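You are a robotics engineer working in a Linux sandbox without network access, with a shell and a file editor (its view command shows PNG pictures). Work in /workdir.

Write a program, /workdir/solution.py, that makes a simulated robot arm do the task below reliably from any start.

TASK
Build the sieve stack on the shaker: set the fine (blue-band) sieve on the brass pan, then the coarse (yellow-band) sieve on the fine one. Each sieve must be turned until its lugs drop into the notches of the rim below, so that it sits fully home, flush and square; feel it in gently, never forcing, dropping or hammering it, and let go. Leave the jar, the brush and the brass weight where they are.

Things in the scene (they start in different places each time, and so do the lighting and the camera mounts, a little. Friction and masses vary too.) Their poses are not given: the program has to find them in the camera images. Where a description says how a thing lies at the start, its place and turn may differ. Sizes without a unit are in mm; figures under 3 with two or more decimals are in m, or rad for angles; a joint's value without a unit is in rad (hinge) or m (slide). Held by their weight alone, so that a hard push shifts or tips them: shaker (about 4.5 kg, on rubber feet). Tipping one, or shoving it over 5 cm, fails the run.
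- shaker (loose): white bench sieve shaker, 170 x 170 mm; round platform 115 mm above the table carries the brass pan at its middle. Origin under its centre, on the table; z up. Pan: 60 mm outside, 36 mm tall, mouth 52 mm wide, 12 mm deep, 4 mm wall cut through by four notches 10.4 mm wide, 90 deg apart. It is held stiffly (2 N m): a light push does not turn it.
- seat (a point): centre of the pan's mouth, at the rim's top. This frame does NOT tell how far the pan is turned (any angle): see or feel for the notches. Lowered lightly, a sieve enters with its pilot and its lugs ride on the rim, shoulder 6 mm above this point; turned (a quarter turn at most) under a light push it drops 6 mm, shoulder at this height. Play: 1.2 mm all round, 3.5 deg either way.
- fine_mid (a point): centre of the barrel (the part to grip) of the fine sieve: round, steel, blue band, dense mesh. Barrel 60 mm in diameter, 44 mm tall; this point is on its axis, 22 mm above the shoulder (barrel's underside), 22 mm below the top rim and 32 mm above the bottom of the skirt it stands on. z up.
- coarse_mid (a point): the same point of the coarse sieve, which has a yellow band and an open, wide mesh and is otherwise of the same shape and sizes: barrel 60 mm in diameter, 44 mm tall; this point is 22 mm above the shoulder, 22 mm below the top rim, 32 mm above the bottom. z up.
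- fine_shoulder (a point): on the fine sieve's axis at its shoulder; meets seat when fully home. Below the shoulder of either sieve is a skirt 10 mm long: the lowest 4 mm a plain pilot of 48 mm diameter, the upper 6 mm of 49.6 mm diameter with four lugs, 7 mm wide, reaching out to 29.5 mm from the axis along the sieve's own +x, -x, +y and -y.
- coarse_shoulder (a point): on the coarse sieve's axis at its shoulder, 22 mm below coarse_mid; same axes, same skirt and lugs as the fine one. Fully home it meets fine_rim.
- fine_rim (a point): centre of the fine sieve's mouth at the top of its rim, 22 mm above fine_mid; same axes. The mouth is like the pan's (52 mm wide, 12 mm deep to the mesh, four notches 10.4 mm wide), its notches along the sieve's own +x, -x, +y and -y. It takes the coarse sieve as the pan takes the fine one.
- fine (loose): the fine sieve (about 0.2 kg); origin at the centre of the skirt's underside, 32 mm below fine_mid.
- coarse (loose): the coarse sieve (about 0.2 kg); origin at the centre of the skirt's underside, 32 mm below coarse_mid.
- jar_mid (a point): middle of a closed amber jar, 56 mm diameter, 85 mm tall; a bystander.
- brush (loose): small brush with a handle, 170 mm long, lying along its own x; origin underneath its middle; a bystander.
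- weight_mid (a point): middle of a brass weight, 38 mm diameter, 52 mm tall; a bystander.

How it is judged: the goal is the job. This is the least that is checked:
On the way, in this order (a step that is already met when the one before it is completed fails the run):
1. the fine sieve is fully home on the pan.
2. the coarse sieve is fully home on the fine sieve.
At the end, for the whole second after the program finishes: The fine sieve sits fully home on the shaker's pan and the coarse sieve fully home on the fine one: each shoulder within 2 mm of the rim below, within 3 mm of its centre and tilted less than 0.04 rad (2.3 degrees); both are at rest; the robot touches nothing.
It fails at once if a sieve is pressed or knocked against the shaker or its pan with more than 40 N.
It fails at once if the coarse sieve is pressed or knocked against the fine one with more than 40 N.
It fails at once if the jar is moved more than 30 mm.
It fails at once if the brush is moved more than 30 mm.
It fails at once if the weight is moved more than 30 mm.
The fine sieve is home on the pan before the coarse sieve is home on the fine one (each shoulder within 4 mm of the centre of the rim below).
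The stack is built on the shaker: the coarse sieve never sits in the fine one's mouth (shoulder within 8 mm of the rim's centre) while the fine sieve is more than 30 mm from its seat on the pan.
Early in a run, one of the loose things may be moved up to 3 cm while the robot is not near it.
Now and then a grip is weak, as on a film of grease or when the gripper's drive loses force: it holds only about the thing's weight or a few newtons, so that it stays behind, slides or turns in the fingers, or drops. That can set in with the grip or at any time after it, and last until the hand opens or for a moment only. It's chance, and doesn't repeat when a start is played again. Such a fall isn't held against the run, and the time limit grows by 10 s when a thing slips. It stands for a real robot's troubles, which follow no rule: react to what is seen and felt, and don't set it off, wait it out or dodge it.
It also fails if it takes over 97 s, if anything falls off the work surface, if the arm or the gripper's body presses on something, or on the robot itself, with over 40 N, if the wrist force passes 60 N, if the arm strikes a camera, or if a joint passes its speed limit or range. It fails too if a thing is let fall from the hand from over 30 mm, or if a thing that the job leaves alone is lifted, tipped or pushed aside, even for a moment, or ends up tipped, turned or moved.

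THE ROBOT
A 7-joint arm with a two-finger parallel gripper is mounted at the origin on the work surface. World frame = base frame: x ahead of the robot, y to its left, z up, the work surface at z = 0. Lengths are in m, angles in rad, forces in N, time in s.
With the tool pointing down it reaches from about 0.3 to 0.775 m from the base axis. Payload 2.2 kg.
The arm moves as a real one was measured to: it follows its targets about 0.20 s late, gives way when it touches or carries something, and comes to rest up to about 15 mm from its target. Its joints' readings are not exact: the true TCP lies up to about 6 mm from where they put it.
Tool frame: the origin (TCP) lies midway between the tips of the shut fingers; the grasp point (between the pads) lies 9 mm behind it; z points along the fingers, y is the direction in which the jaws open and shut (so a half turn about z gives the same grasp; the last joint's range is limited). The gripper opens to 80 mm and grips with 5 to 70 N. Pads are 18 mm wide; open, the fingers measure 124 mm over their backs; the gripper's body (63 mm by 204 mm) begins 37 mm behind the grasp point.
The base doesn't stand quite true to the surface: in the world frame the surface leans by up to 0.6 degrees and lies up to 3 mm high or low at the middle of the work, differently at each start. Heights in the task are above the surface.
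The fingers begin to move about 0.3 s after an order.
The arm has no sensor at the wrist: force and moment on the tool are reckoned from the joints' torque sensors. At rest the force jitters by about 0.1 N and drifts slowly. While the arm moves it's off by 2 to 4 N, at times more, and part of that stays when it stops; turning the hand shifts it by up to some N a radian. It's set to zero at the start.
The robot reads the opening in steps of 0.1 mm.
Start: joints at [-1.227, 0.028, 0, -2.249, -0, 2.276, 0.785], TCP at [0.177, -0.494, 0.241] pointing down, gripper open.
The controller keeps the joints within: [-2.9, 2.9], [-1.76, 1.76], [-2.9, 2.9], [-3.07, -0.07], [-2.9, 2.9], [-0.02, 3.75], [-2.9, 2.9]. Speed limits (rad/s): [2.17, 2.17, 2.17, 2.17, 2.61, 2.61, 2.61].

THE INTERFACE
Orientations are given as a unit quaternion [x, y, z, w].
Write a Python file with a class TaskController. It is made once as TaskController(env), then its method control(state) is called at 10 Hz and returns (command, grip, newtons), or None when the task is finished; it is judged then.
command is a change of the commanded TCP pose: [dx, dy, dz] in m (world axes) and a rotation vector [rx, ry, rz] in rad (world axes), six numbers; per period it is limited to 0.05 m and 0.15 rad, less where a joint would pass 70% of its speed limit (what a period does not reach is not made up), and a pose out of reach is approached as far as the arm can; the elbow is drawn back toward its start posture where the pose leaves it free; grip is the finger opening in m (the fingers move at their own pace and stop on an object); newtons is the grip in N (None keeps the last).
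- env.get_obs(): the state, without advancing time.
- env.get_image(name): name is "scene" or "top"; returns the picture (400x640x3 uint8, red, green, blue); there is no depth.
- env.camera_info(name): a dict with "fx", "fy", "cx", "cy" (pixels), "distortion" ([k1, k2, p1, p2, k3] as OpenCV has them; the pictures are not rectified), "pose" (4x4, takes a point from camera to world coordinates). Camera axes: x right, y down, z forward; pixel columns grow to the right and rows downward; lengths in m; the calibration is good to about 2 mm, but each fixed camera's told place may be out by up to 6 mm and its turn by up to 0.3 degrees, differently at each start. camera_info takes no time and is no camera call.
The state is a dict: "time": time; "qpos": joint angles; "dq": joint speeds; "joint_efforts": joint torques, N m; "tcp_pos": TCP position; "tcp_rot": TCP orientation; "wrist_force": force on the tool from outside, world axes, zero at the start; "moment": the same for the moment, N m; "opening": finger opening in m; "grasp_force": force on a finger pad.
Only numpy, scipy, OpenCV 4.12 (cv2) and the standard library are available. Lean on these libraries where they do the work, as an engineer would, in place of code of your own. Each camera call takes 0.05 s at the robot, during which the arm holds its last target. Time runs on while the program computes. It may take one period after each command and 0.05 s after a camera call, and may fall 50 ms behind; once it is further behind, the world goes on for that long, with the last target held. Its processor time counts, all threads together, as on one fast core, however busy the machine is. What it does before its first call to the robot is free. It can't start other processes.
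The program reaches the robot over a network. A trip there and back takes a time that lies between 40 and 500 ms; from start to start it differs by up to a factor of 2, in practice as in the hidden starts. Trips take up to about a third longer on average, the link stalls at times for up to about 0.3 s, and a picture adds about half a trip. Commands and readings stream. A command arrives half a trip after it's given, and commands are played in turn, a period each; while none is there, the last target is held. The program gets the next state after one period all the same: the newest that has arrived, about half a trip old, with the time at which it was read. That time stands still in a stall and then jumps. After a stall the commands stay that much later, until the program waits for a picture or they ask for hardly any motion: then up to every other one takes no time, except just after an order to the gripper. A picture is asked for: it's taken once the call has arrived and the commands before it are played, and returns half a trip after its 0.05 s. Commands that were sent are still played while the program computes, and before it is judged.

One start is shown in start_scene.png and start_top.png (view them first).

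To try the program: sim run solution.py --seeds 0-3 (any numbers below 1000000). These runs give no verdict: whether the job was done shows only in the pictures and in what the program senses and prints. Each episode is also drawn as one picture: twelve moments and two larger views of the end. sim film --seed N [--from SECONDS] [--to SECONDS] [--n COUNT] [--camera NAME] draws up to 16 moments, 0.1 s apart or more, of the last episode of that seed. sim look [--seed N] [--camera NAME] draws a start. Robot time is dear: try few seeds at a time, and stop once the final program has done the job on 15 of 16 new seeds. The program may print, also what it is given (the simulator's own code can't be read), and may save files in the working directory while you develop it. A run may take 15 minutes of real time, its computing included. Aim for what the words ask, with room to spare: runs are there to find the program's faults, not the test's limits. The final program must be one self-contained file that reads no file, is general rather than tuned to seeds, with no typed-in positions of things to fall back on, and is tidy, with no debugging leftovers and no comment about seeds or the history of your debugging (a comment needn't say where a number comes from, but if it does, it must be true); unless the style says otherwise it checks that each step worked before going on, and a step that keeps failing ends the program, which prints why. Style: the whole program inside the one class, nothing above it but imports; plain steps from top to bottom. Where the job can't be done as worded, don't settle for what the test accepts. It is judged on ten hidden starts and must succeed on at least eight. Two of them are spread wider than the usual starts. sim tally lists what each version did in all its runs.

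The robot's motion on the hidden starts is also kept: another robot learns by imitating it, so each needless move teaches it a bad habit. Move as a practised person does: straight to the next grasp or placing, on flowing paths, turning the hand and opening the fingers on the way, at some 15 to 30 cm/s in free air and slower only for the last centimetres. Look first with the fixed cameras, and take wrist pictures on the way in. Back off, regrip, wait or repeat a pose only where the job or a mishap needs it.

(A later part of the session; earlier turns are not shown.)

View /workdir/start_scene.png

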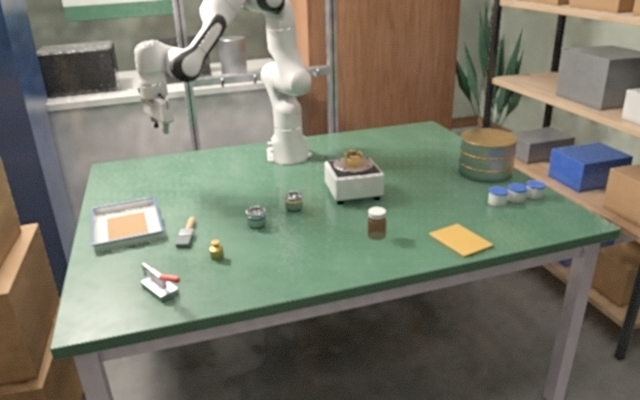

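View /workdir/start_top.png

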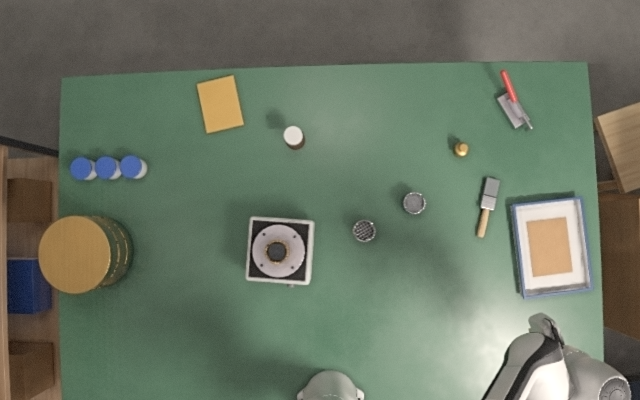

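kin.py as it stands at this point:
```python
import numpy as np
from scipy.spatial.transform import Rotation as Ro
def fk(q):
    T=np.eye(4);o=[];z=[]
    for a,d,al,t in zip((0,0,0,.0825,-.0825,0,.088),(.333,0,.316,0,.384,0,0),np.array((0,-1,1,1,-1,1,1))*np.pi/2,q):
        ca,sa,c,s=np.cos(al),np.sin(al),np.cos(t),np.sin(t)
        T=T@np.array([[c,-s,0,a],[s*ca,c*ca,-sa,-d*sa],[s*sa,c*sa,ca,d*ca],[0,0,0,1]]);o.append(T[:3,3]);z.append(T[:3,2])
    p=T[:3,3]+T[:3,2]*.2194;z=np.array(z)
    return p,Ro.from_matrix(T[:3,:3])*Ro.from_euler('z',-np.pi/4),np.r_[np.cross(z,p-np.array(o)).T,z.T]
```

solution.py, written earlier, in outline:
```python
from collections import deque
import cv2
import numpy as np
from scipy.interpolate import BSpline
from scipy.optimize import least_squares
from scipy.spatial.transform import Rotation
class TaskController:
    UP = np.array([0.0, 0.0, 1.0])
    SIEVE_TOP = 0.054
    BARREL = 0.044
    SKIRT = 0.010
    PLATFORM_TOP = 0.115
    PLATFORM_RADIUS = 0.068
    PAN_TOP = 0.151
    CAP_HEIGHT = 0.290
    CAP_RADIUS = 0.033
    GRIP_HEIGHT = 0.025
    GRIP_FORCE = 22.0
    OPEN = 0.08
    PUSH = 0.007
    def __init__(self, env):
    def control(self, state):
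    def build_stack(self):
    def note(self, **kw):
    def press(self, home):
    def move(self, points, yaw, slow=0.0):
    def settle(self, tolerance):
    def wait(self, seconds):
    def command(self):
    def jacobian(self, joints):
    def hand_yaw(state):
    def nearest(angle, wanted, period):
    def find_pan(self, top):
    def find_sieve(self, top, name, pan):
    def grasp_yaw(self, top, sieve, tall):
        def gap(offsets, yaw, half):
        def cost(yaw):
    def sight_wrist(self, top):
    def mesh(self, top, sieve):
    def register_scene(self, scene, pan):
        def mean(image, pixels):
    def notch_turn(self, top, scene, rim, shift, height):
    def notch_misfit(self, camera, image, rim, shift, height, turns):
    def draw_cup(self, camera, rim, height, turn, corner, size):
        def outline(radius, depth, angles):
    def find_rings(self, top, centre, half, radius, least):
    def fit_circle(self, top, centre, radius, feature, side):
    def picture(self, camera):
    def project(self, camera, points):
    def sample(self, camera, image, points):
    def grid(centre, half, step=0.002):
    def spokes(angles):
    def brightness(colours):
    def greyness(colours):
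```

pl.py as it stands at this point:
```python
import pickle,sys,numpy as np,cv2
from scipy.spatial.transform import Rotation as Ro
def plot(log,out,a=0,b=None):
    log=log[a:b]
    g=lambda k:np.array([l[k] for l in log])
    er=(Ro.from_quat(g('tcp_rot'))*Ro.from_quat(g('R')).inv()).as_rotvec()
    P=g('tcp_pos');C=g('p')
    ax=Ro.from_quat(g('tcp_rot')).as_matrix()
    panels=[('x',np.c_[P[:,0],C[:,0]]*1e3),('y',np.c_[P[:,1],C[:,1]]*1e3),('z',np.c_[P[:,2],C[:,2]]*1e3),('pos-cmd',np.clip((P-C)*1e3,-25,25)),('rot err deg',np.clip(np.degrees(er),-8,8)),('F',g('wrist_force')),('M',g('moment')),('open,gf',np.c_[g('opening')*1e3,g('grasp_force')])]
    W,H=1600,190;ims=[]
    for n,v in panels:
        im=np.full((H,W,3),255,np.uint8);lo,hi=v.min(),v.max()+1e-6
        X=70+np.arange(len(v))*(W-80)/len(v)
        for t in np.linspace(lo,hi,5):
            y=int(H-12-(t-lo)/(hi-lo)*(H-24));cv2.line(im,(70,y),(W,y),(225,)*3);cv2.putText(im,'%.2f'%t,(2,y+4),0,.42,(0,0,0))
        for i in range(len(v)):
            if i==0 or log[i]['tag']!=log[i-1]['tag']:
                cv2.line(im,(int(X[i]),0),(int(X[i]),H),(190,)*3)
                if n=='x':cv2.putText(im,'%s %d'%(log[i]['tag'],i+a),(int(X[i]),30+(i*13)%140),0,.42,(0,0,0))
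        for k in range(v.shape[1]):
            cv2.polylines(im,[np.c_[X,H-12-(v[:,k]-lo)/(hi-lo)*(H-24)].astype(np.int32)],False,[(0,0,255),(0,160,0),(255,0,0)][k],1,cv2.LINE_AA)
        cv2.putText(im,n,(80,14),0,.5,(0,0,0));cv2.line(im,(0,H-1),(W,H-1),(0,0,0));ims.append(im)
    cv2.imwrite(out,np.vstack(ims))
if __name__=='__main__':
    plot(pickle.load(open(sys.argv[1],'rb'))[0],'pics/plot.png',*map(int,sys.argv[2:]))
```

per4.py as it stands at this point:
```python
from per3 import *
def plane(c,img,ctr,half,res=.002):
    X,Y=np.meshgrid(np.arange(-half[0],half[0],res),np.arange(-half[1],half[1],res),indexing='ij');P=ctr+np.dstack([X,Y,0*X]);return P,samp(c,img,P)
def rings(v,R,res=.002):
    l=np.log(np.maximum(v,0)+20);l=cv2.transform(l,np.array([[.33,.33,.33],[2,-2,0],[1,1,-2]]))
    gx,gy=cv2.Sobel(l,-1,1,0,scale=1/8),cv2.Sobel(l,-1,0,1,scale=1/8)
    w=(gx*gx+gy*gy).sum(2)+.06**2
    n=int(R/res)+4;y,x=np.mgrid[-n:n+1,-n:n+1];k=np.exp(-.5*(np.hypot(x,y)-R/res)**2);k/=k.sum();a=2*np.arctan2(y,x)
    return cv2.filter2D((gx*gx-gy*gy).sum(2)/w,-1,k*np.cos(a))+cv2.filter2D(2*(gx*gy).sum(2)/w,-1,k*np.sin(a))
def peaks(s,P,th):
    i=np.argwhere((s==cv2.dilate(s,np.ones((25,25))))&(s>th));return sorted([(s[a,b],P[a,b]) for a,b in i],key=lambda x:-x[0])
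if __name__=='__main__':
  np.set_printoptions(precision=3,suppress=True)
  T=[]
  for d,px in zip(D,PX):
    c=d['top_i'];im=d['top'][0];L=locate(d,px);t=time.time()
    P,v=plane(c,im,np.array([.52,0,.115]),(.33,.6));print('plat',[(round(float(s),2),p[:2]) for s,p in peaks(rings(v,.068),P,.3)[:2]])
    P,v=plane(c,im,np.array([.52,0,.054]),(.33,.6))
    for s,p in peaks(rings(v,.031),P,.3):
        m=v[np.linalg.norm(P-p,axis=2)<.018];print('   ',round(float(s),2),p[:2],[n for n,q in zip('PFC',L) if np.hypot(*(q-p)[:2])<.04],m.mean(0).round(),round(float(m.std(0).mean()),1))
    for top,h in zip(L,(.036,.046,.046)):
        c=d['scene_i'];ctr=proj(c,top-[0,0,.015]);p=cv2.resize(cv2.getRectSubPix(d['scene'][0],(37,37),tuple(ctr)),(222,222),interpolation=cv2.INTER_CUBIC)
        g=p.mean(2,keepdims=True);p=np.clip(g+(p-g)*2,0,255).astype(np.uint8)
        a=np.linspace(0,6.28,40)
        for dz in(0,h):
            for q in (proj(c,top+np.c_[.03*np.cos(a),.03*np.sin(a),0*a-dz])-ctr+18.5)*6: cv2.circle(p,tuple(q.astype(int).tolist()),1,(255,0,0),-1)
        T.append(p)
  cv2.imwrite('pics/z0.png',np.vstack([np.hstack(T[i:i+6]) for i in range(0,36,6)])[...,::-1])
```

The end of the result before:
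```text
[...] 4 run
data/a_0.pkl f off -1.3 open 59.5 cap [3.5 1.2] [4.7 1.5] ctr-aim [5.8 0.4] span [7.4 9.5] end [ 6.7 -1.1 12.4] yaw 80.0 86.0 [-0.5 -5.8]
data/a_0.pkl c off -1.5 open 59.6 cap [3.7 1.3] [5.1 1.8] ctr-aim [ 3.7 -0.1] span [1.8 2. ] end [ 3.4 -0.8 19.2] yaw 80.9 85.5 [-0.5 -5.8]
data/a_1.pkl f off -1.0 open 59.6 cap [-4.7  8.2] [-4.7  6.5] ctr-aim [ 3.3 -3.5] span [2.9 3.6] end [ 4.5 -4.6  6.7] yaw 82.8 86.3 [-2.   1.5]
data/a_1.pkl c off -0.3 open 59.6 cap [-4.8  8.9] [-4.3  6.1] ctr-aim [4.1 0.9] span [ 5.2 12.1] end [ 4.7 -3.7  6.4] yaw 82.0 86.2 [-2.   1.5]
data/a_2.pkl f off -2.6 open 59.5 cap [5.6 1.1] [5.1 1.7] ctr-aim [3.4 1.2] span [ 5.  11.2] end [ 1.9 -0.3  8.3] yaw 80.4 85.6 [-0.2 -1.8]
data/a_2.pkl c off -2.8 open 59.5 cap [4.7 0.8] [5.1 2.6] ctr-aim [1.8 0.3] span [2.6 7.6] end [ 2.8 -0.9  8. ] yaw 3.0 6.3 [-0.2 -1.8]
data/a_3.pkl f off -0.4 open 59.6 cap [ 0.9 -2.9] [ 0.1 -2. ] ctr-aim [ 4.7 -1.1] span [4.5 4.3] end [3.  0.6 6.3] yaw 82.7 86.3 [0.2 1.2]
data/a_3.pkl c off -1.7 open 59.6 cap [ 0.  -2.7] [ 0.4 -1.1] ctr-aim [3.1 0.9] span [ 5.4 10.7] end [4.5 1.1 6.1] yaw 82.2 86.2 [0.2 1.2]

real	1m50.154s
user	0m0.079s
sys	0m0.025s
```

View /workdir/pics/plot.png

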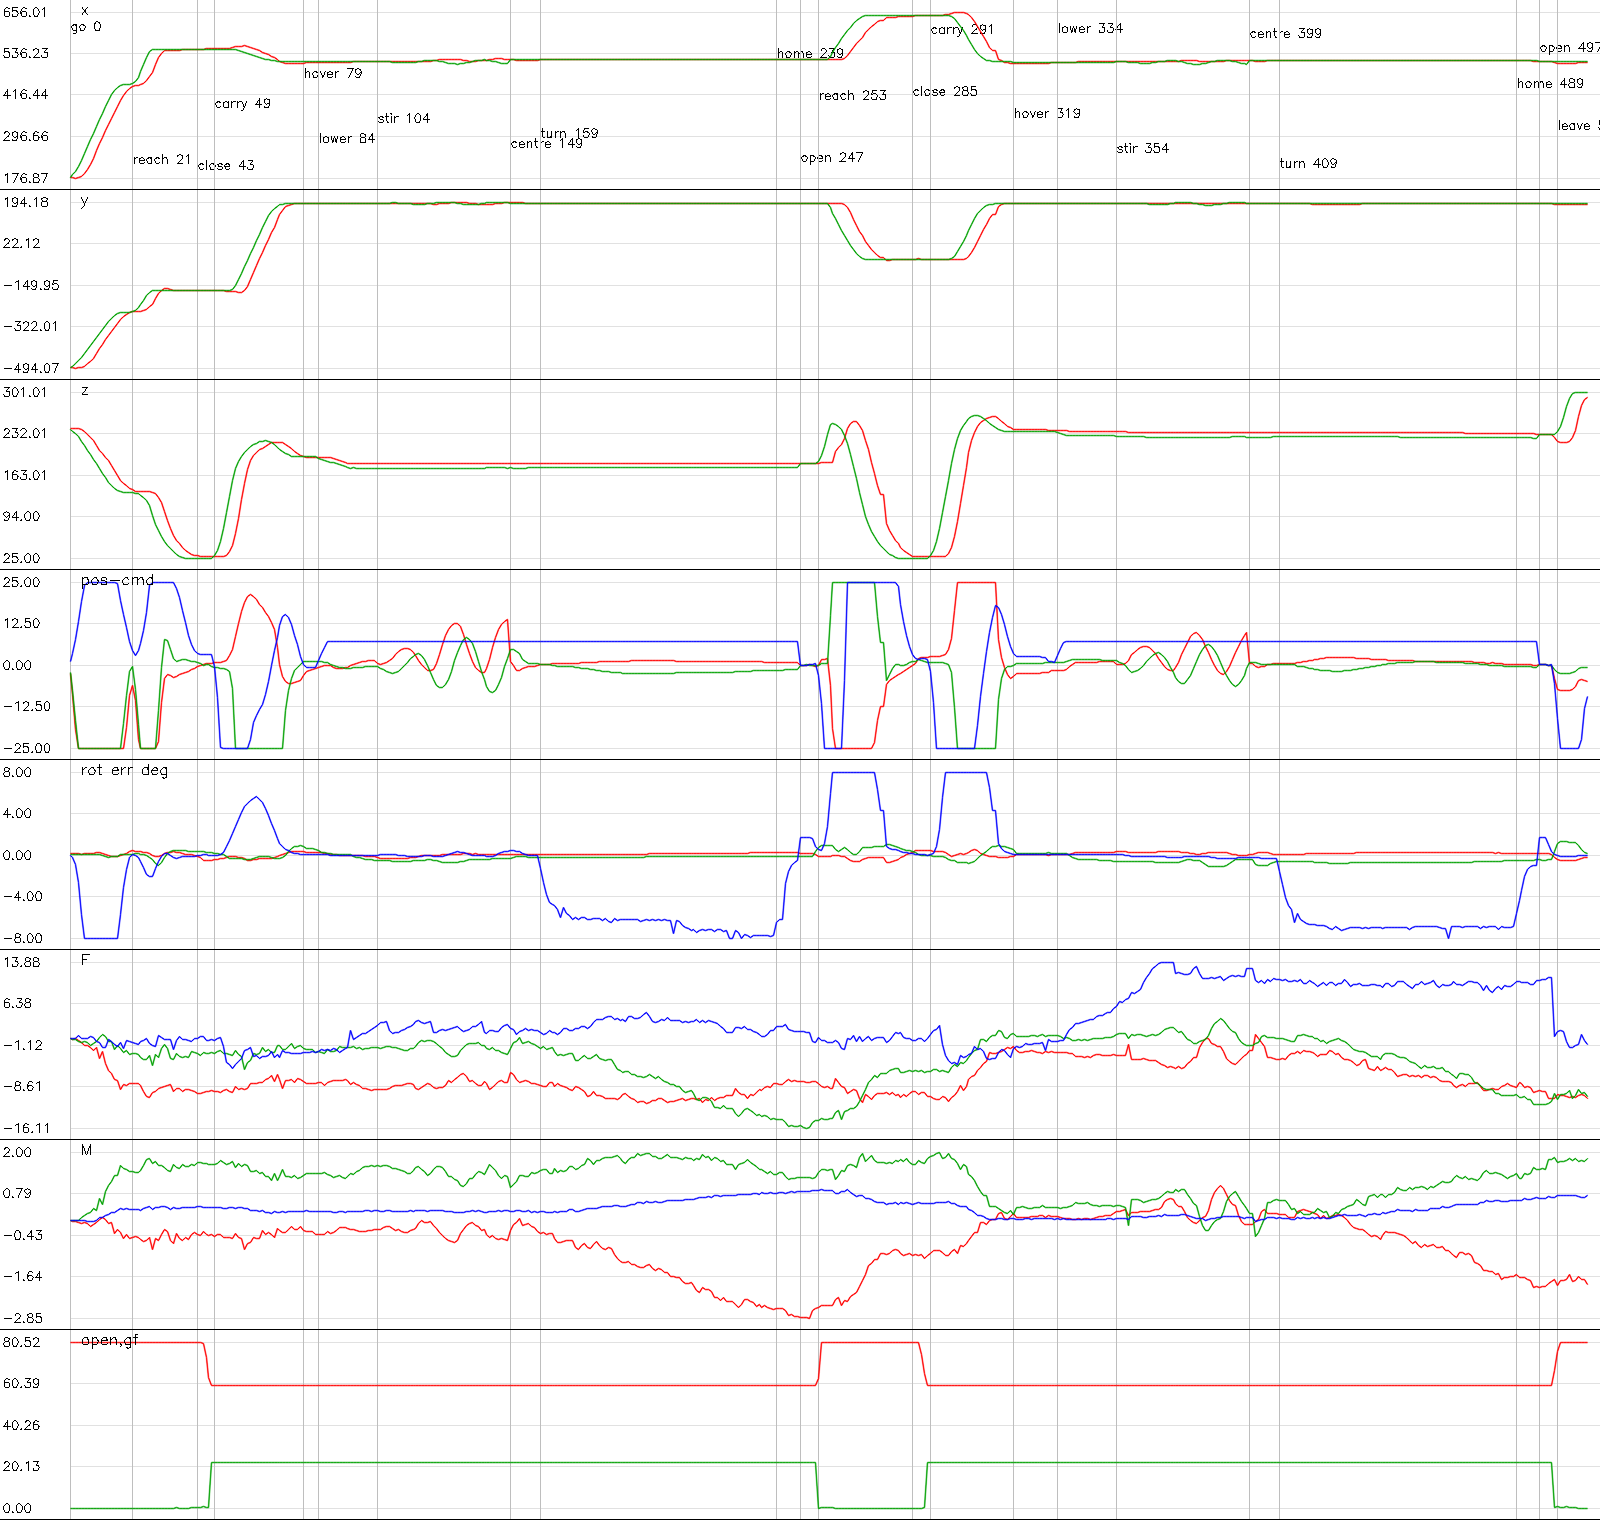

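```bash
cd /workdir; cat > pc.py <<'E'
# contact-phase plots: per visit near the stack: xy (mm), z, Fz, Mz, yaw
import pickle,sys,numpy as np,cv2
from solution import TaskController as T
def panel(v,name,tags,W=620,H=200):
    im=np.full((H,W,3),255,np.uint8);lo,hi=v.min(),v.max()+1e-6;X=45+np.arange(len(v))*(W-50)/len(v)
    for t in np.linspace(lo,hi,5):
        y=int(H-10-(t-lo)/(hi-lo)*(H-20));cv2.line(im,(45,y),(W,y),(230,)*3);cv2.putText(im,'%.1f'%t,(2,y+4),0,.4,(0,0,0))
    for i in range(1,len(v)):
        if tags[i]!=tags[i-1]: cv2.line(im,(int(X[i]),0),(int(X[i]),H),(190,)*3)
    for k in range(v.shape[1]): cv2.polylines(im,[np.c_[X,H-10-(v[:,k]-lo)/(hi-lo)*(H-20)].astype(np.int32)],False,[(0,0,255),(0,150,0),(170,170,255),(150,220,150)][k],1,cv2.LINE_AA)
    cv2.putText(im,name,(60,14),0,.45,(0,0,0));cv2.line(im,(0,H-1),(W,H-1),(0,0,0));return im
R=[];I=[]
for f in sys.argv[1:]:
    log,ims,notes,cams=pickle.load(open(f,'rb'));g=lambda k:np.array([l[k] for l in log])
    t=T.__new__(T);t.cameras=cams;pan=[n['pan'] for n in notes if 'pan' in n][-1]
    P=g('tcp_pos');near=np.flatnonzero(np.linalg.norm((P-pan)[:,:2],axis=1)<.022)
    for s in np.split(near,np.flatnonzero(np.diff(near)>1)+1):
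        s=s[g('opening')[s]<.07][3:]
        if len(s)<5: continue
        tags=g('tag')[s];e=P[s[-1]];yaw=np.degrees([T.hand_yaw(log[i]) for i in s]);M=g('moment')[s,2]
        R.append(np.hstack([panel(np.c_[P[s,:2]-e[:2],g('p')[s,:2]-e[:2]]*1e3,f+' x,y %d-%d'%(s[0],s[-1]),tags),panel(np.c_[np.minimum((P[s,2]-e[2])*1e3,16),g('wrist_force')[s,2]],'z, Fz',tags),panel(np.c_[(M-M[0])*10,(yaw-yaw[0])/10],'10Mz, yaw/10',tags)]))
    row=[cv2.resize(cv2.getRectSubPix(im,(45,71),tuple(t.project('scene',pan+[0,0,.04]).round())),None,fx=4,fy=4,interpolation=cv2.INTER_CUBIC) for tag,c,im,st,i in ims if c=='scene'][1:11]
    I.append(np.hstack(row+[row[0]*0]*(10-len(row))))
cv2.imwrite('pics/plot.png',np.vstack(R));cv2.imwrite('pics/z0.png',np.vstack(I)[...,::-1])
E
python3 pc.py data/a_?.pkl
```

View /workdir/pics/plot.png

View /workdir/pics/z0.png

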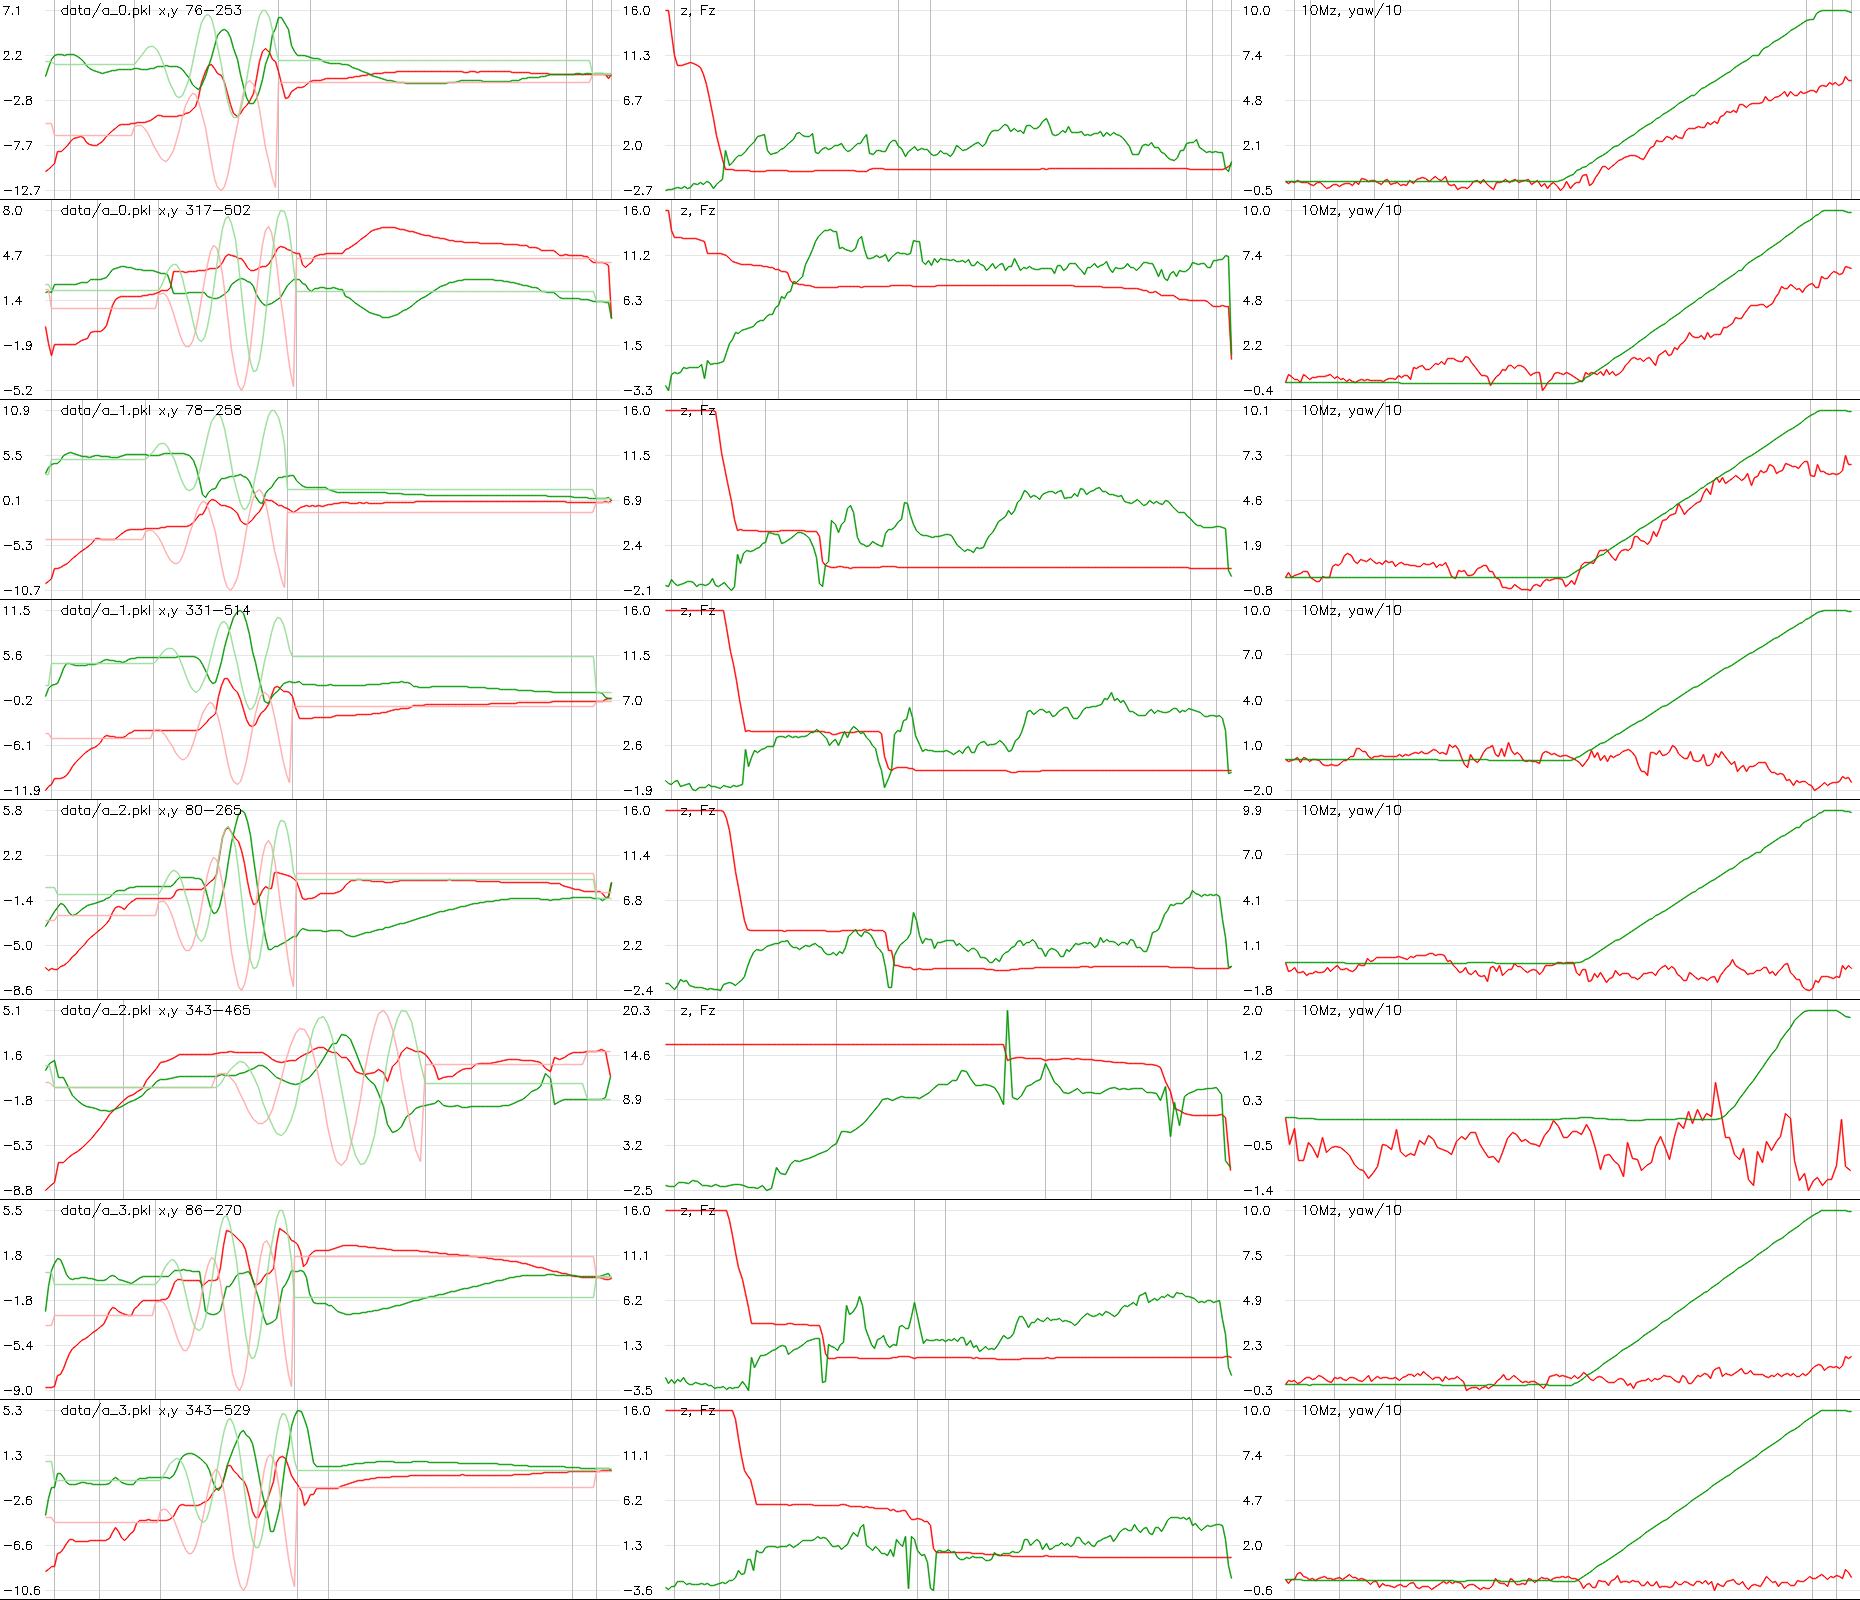

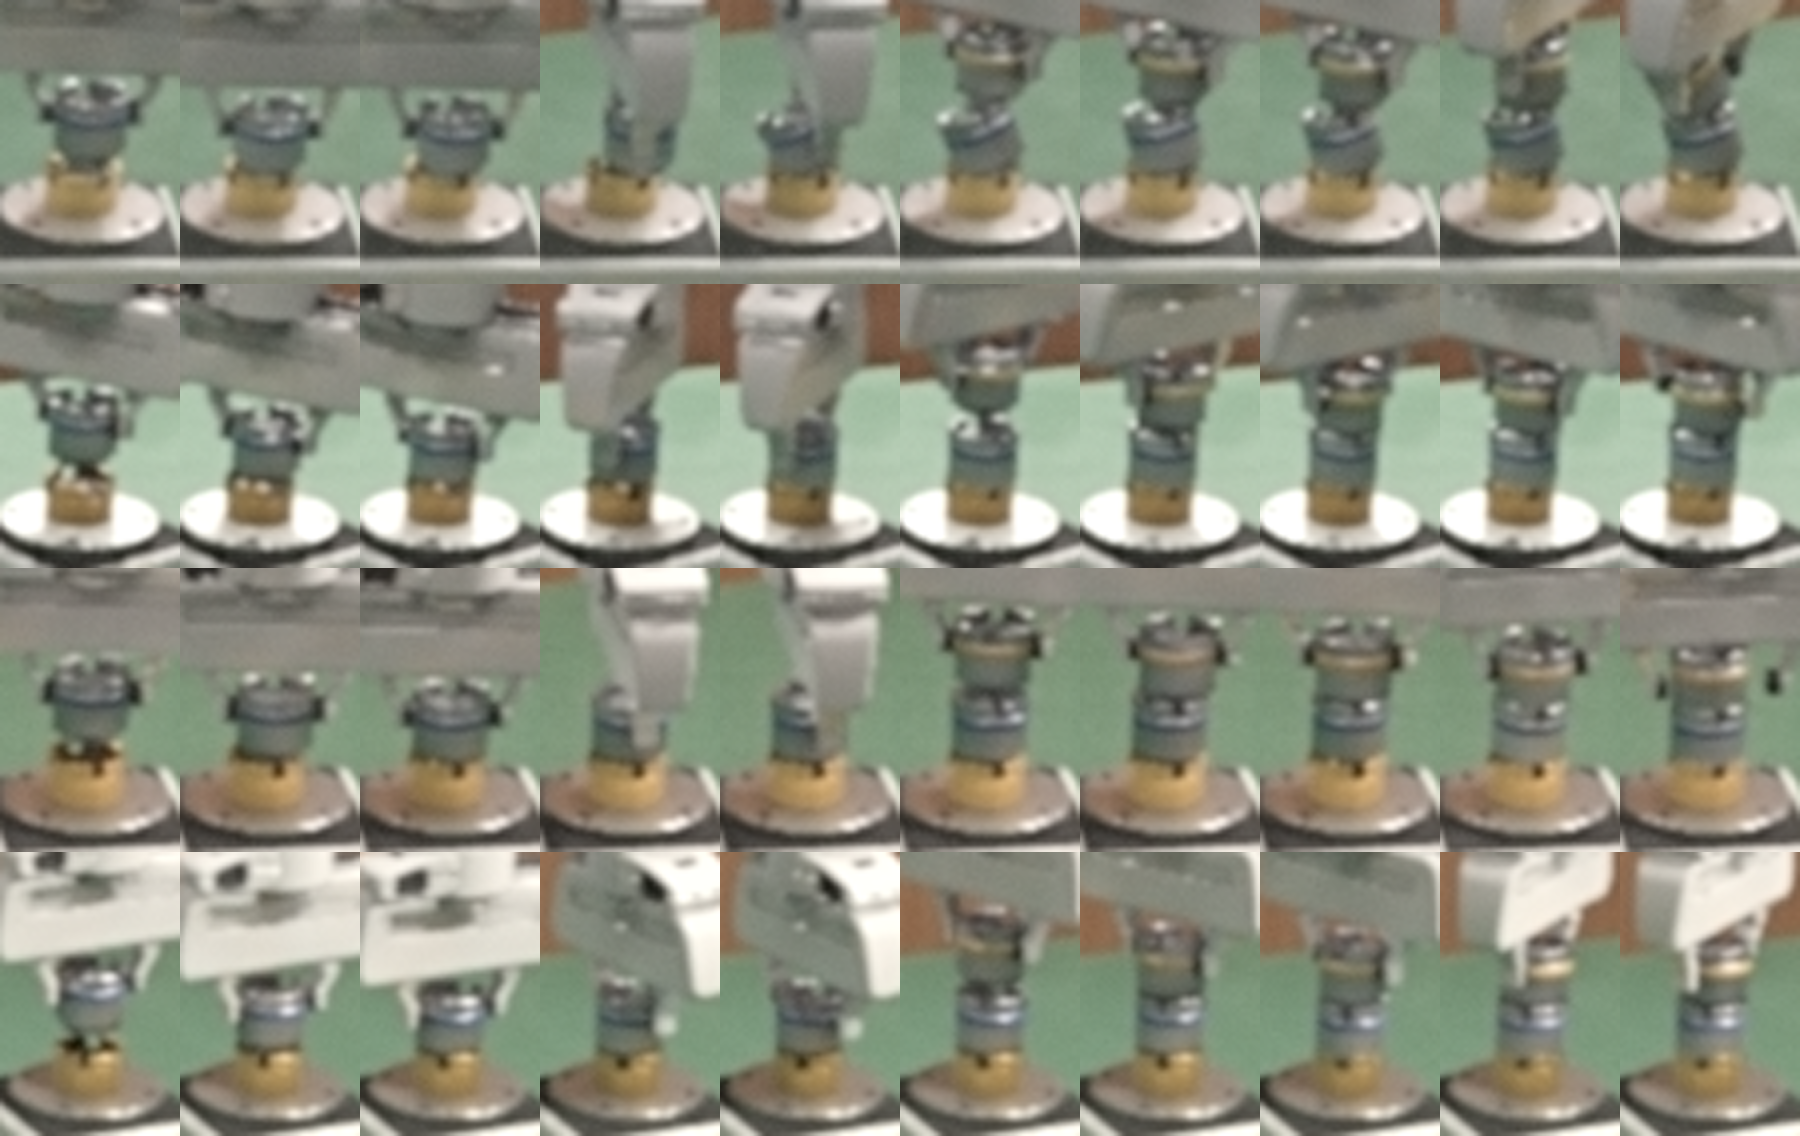

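```bash
cd /workdir; cat > idn.py <<'E'
from kin import *
import pickle,glob,sys
np.set_printoptions(precision=2,suppress=True,linewidth=200)
def rows(f,d,kx=400,kr=15):
    log,ims,_,_=pickle.load(open(f,'rb'));pics=[i[4] for i in ims];out=[]
    for i in range(8,len(log)-1):
        l=log[i]
        if l['tag'] in('stir','centre','turn','home','open','close') or any(0<=i-p<4 for p in pics): continue
        if l['tag']=='lower' and log[i-7]['tag']=='lower': continue
        if abs(l['time']-log[i-3]['time']-.3)>.05: continue
        a=int(d);u=d-a;_,_,J=fk(l['qpos'])
        e=sum(w*np.r_[c['sent']+[0,0,.0011]-l['tcp_pos'],(Ro.from_quat(c['sentR'])*Ro.from_quat(l['tcp_rot']).inv()).as_rotvec()] for w,c in((1-u,log[i-a]),(u,log[i-a-1])))
        K=np.diag([40,30,50,25,35,25,10])+J.T@np.diag([kx]*3+[kr]*3)@J;Dm=np.diag([4,6,5,5,3,2,1])+J.T@np.diag([37]*3+[2]*3)@J
        if np.linalg.norm(J[:3]@l['dq'])>.1: continue
        out.append((K@np.linalg.pinv(J)@e-Dm@np.linalg.pinv(J)@J@l['dq'],l['dq'],J[2],l['opening']<.07,l['joint_efforts']))
    return out
def fit(R,j):
    R=[r for r in R if abs(r[1][j])>.008]
    A=np.array([[np.sign(r[1][j]),r[1][j],1 if j not in(1,3) else r[2][j]] for r in R]);y=np.array([r[0][j]-2*r[3]*r[2][j] for r in R])
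    w=np.ones(len(y))
    for _ in range(10): x=np.linalg.lstsq(A*w[:,None],y*w,rcond=None)[0];w=1/np.sqrt(abs(A@x-y)+.05)
    return x,np.median(abs(A@x-y))
for f in sys.argv[1:]:
    d=min(np.arange(2,6,.25),key=lambda d:sum(fit(R,j)[1] for R in[rows(f,d)] for j in(1,3,5)));R=rows(f,d)
    print(f,d,[(fit(R,j)[0],round(float(fit(R,j)[1]),2)) for j in range(7)])
    log=pickle.load(open(f,'rb'))[0]
    print([(l['tag'],(l['trim'][:5]*1e3).round().tolist()) for l,m in zip(log,log[1:]) if l['tag']!=m['tag'] and l['tag'] in('reach','carry','hover','turn')])
E
python3 idn.py data/a_?.pkl | sed 's/array//g'
```

```text
data/a_0.pkl 2.5 [(([-0.24,  4.8 ,  0.01]), 0.14), (([ 3.17, -2.85,  5.79]), 0.65), (([-0.66, 15.99,  0.08]), 0.3), (([0.92, 3.14, 2.67]), 0.16), (([0.07, 0.3 , 0.01]), 0.09), (([0.78, 2.56, 0.16]), 0.08), (([0.26, 1.36, 0.04]), 0.03)]
[('reach', [2.0, -1.0, 0.0, -5.0, -0.0]), ('carry', [-0.0, 1.0, -2.0, 3.0, 0.0]), ('hover', [1.0, 1.0, -1.0, 1.0, -3.0]), ('turn', [2.0, 1.0, -1.0, -4.0, 20.0]), ('reach', [4.0, 1.0, -1.0, 4.0, -3.0]), ('carry', [-3.0, -0.0, -2.0, -2.0, -2.0]), ('hover', [1.0, -0.0, -4.0, -2.0, -4.0]), ('turn', [-14.0, -2.0, -20.0, -20.0, 20.0])]
data/a_1.pkl 2.25 [(([-0.04,  4.86, -0.25]), 0.18), (([ 2.12, -1.66,  4.92]), 0.17), (([-0.11,  7.35,  0.24]), 0.09), (([0.89, 2.07, 2.85]), 0.08), (([ 0.68, -1.24, -0.13]), 0.05), (([ 1.  , -0.22,  0.18]), 0.09), (([ 0.34,  0.66, -0.01]), 0.03)]
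[('reach', [2.0, -1.0, -0.0, -5.0, -2.0]), ('carry', [-1.0, 2.0, -1.0, 4.0, -0.0]), ('hover', [2.0, 1.0, -1.0, 3.0, -6.0]), ('turn', [2.0, 1.0, -2.0, 8.0, 14.0]), ('reach', [2.0, 0.0, -2.0, 1.0, -0.0]), ('carry', [-4.0, 1.0, -2.0, 1.0, 4.0]), ('hover', [1.0, 1.0, -2.0, -1.0, -4.0]), ('turn', [2.0, 0.0, -2.0, 7.0, 9.0])]
data/a_2.pkl 2.75 [(([ 0.7 , -0.96, -0.26]), 0.09), (([0.75, 6.14, 2.42]), 0.38), (([-0.41,  6.28,  0.75]), 0.26), (([ 1.07, -4.28,  3.02]), 0.15), (([  1.14, -16.26,   0.05]), 0.18), (([0.71, 1.49, 0.3 ]), 0.11), (([ 0.34, -0.36,  0.  ]), 0.06)]
[('reach', [2.0, 1.0, -0.0, -0.0, -2.0]), ('carry', [-2.0, 2.0, -2.0, 10.0, 3.0]), ('hover', [1.0, 3.0, -2.0, 12.0, -1.0]), ('turn', [2.0, 3.0, -2.0, 1.0, -8.0]), ('reach', [3.0, -1.0, -2.0, 3.0, -5.0]), ('carry', [-4.0, 1.0, -2.0, -5.0, 3.0]), ('hover', [2.0, 2.0, -2.0, 5.0, -4.0]), ('turn', [-5.0, 6.0, -20.0, -2.0, 20.0])]
data/a_3.pkl 2.75 [(([ 0.05,  1.27, -0.05]), 0.08), (([ 1.19, -0.9 ,  3.24]), 0.24), (([-0.23,  3.48,  0.08]), 0.13), (([ 1.03, -4.31,  3.18]), 0.1), (([ 0.33, -0.77, -0.39]), 0.05), (([0.73, 0.64, 0.35]), 0.06), (([0.28, 0.15, 0.02]), 0.03)]
[('reach', [2.0, -1.0, -0.0, -4.0, -1.0]), ('carry', [-2.0, 2.0, -1.0, 5.0, -2.0]), ('hover', [1.0, 1.0, -2.0, 1.0, -6.0]), ('turn', [2.0, 1.0, -2.0, -2.0, 20.0]), ('reach', [2.0, 0.0, -2.0, 3.0, -2.0]), ('carry', [-4.0, 0.0, -2.0, 5.0, -0.0]), ('hover', [-1.0, 0.0, -1.0, 8.0, -6.0]), ('turn', [1.0, 1.0, -1.0, 4.0, 2.0])]
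```

```bash
cd /workdir; cat > qs.py <<'E'
# quasi-static stand-in for the arm (from my own logs) to tune the contact controller without robot time
from kin import *
import cv2,sys
from multiprocessing import Pool
q=np.array([.38,.1,0,-2.25,0,2.35,1.3]);J=fk(q)[2];Ji=np.linalg.pinv(J)
K=np.diag([40,30,50,25,35,25,10])+J.T@np.diag([400]*3+[15]*3)@J;Ki=np.linalg.inv(K)
Di=np.linalg.inv(np.diag([4,6,5,5,3,2,1])+J.T@np.diag([37]*3+[2]*3)@J)
def trial(a):
    seed,P=a;r=np.random.default_rng(seed);tf=np.array([.85,1.1,.85,.98,.65,.75,.3])*r.uniform(.85,1.15,7);mu=r.uniform(.15,.45);dl=r.integers(2,5)
    hole=r.normal(0,P['sig'],2);bias=J.T@np.r_[r.normal(0,.4,3),0,0,0]
    x=np.zeros(7);b=np.zeros(7);cb=np.zeros(2);S=dict(p=np.zeros(6),lev=0,turn=False,goal=np.zeros(3),s=np.zeros(7),I=np.zeros(2),hold=False);Q=[np.zeros(7)]*dl;dt=.004;kb=np.array([4,6,5,5,3,2,1])/dt*.8;T=[]
    def tick():
        nonlocal x,b,cb
        S['goal'][2]=S['p'][2];e=np.r_[S['goal'],0,0,0]-S['p'];e[3:5]*=P['rw']
        S['s']=np.clip(P['leak']*S['s']+Ji@e/P['eps'],-1,1)
        S['I']=np.clip(S['I']+P['ki']*e[:2],-3,3) if S['hold'] else np.zeros(2)
        f=S['I']+P['fc']*e[:2]/max(np.linalg.norm(e[:2]),.002)*(not S['hold'])
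        Q.append(Ji@(np.r_[S['goal'],0,0,0]+J@Ki@(S['s']*np.array([.7,.9,.7,.85,.55,.6,.25])*P['c']+J[:3].T@np.r_[f,-P['N']])));qc=Q.pop(0)
        for _ in range(25):
            p=J@x;o=p[:2]-hole;d=np.hypot(*o)
            if d<.002 and p[2]<-.0005: S['lev']=1
            N=max(0,((-.004 if S['lev'] or d<.002 else 0)-p[2])*1.5e4);F=np.r_[-cb,N]
            if S['lev'] and d>.002: F[:2]-=o/d*(d-.002)*6e3
            v=Di@(K@(qc-x)+J[:3].T@F-b+bias)*dt;x=x+v;b=np.clip(b+kb*v,-tf,tf)
            if S['turn']: cb=cb*(1-min(1,4e3*.003*dt/(mu*N+1e-6)))
            cb=cb+4e3*(J[:2]@v);n=np.hypot(*cb)
            if n>mu*N: cb*=mu*N/n
        S['p']=J@x;T.append(S['p'][:3])
    for i in range(8): tick()
    ang=0;n=0
    while S['p'][2]>-.0022 and n<70:
        n+=1;ang+=P['w'];S['goal'][:2]=(.0015+n*P['g'])*np.array([np.cos(ang),np.sin(ang)]);tick()
    if n==70: return n,9,9,9
    k=len(T)
    for i in range(P['nf']):
        c=np.array(cv2.minEnclosingCircle(np.float32(T[k-1:])[:,:2]*1e3)[0])/1e3
        ang+=P['wf'];S['goal'][:2]=c+P['rf']*np.array([np.cos(ang),np.sin(ang)]);tick()
    for i in range(28):
        if i<5: c=np.array(cv2.minEnclosingCircle(np.float32(T[k-1:])[:,:2]*1e3)[0])/1e3
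        S['hold']=i>3;S['goal'][:2]=c;S['turn']=i>8;tick()
    E=np.linalg.norm(np.array(T)[-17:,:2]-hole,axis=1)*1e3
    return n,np.linalg.norm(c-hole)*1e3,E.mean(),E.max()
B=dict(sig=.0025,leak=.7,eps=.005,ki=100,fc=1.,c=1,N=5,w=.35,g=.00012,nf=16,wf=.45,rf=.004,rw=1)
if __name__=='__main__':
  with Pool(4) as p:
    B.update(eval(sys.argv[1]))
    for ch in eval(sys.argv[2]):
        R=np.array(p.map(trial,[(s,{**B,**ch}) for s in range(60)]));ok=R[:,0]<70
        print(ch,'miss',(~ok).sum(),'ticks %.0f'%R[ok,0].mean(),'centre/mean/max 50,90%',np.percentile(R[ok,1:],[50,90],axis=0).T.round(2).tolist())
E
OMP_NUM_THREADS=1 python3 qs.py "{}" "[{},{'eps':.01},{'leak':0},{'leak':0,'eps':.003},{'c':.7},{'ki':0},{'ki':200},{'rw':0},{'rw':.3},{'fc':0},{'rf':.003},{'nf':13,'wf':.55},{'g':.00008},{'w':.5}]"
```

```text
{} miss 0 ticks 18 centre/mean/max 50,90% [[0.75, 1.52], [0.9, 1.67], [1.14, 1.76]]
{'eps': 0.01} miss 0 ticks 19 centre/mean/max 50,90% [[0.98, 1.65], [1.05, 1.92], [1.29, 1.97]]
{'leak': 0} miss 0 ticks 20 centre/mean/max 50,90% [[0.89, 1.54], [1.12, 1.84], [1.26, 1.91]]
{'leak': 0, 'eps': 0.003} miss 0 ticks 19 centre/mean/max 50,90% [[0.78, 1.48], [0.92, 1.65], [1.11, 1.82]]
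{'c': 0.7} miss 1 ticks 25 centre/mean/max 50,90% [[1.33, 1.91], [1.57, 2.02], [1.67, 2.04]]
{'ki': 0} miss 0 ticks 18 centre/mean/max 50,90% [[0.75, 1.52], [1.18, 1.78], [1.3, 1.83]]
{'ki': 200} miss 0 ticks 18 centre/mean/max 50,90% [[0.75, 1.52], [0.86, 1.61], [1.15, 1.69]]
{'rw': 0} miss 0 ticks 18 centre/mean/max 50,90% [[0.79, 1.58], [0.93, 1.68], [1.18, 1.85]]
{'rw': 0.3} miss 0 ticks 18 centre/mean/max 50,90% [[0.77, 1.52], [0.91, 1.71], [1.19, 1.88]]
{'fc': 0} miss 1 ticks 24 centre/mean/max 50,90% [[1.45, 1.94], [1.41, 2.01], [1.54, 2.04]]
{'rf': 0.003} miss 0 ticks 18 centre/mean/max 50,90% [[1.25, 1.89], [1.36, 2.0], [1.42, 2.02]]
{'nf': 13, 'wf': 0.55} miss 0 ticks 18 centre/mean/max 50,90% [[0.85, 1.58], [0.92, 1.71], [1.12, 1.8]]
{'g': 8e-05} miss 2 ticks 22 centre/mean/max 50,90% [[0.78, 1.49], [0.89, 1.57], [1.12, 1.75]]
{'w': 0.5} miss 0 ticks 19 centre/mean/max 50,90% [[0.8, 1.62], [1.06, 1.72], [1.23, 1.79]]
```

```bash
cd /workdir; OMP_NUM_THREADS=1 python3 qs.py "dict(rf=.007,fc=1.5,ki=200,nf=17)" "[{},{'rf':.009},{'rf':.009,'nf':14,'wf':.55},{'rf':.011,'nf':12,'wf':.65},{'nf':20},{'eps':.01},{'leak':0},{'leak':0,'eps':.003},{'ki':0},{'ki':100},{'ki':400},{'rw':0},{'g':.00016},{'w':.5,'g':.0002},{'sig':.004}]"
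```

```text
{} miss 0 ticks 16 centre/mean/max 50,90% [[0.18, 0.28], [0.45, 0.65], [0.91, 1.21]]
{'rf': 0.009} miss 0 ticks 16 centre/mean/max 50,90% [[0.15, 0.26], [0.52, 0.83], [0.95, 1.39]]
{'rf': 0.009, 'nf': 14, 'wf': 0.55} miss 0 ticks 16 centre/mean/max 50,90% [[0.16, 0.27], [0.52, 0.84], [1.01, 1.32]]
{'rf': 0.011, 'nf': 12, 'wf': 0.65} miss 0 ticks 16 centre/mean/max 50,90% [[0.17, 0.28], [0.61, 0.97], [1.06, 1.47]]
{'nf': 20} miss 0 ticks 16 centre/mean/max 50,90% [[0.17, 0.26], [0.44, 0.84], [0.86, 1.28]]
{'eps': 0.01} miss 0 ticks 17 centre/mean/max 50,90% [[0.17, 0.3], [0.48, 0.7], [0.97, 1.4]]
{'leak': 0} miss 0 ticks 16 centre/mean/max 50,90% [[0.18, 0.32], [0.57, 0.94], [1.04, 1.41]]
{'leak': 0, 'eps': 0.003} miss 0 ticks 16 centre/mean/max 50,90% [[0.18, 0.31], [0.46, 0.77], [0.85, 1.27]]
{'ki': 0} miss 0 ticks 16 centre/mean/max 50,90% [[0.18, 0.28], [1.1, 1.62], [1.26, 1.75]]
{'ki': 100} miss 0 ticks 16 centre/mean/max 50,90% [[0.18, 0.28], [0.56, 0.86], [1.03, 1.53]]
{'ki': 400} miss 0 ticks 16 centre/mean/max 50,90% [[0.18, 0.28], [0.63, 1.34], [0.99, 2.02]]
{'rw': 0} miss 0 ticks 16 centre/mean/max 50,90% [[0.15, 0.28], [0.4, 0.7], [0.86, 1.24]]
{'g': 0.00016} miss 0 ticks 13 centre/mean/max 50,90% [[0.14, 0.27], [0.43, 0.68], [0.84, 1.2]]
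{'w': 0.5, 'g': 0.0002} miss 0 ticks 11 centre/mean/max 50,90% [[0.17, 0.37], [0.46, 0.83], [0.97, 1.37]]
{'sig': 0.004} miss 4 ticks 30 centre/mean/max 50,90% [[0.2, 0.41], [0.41, 0.7], [0.83, 1.26]]
```

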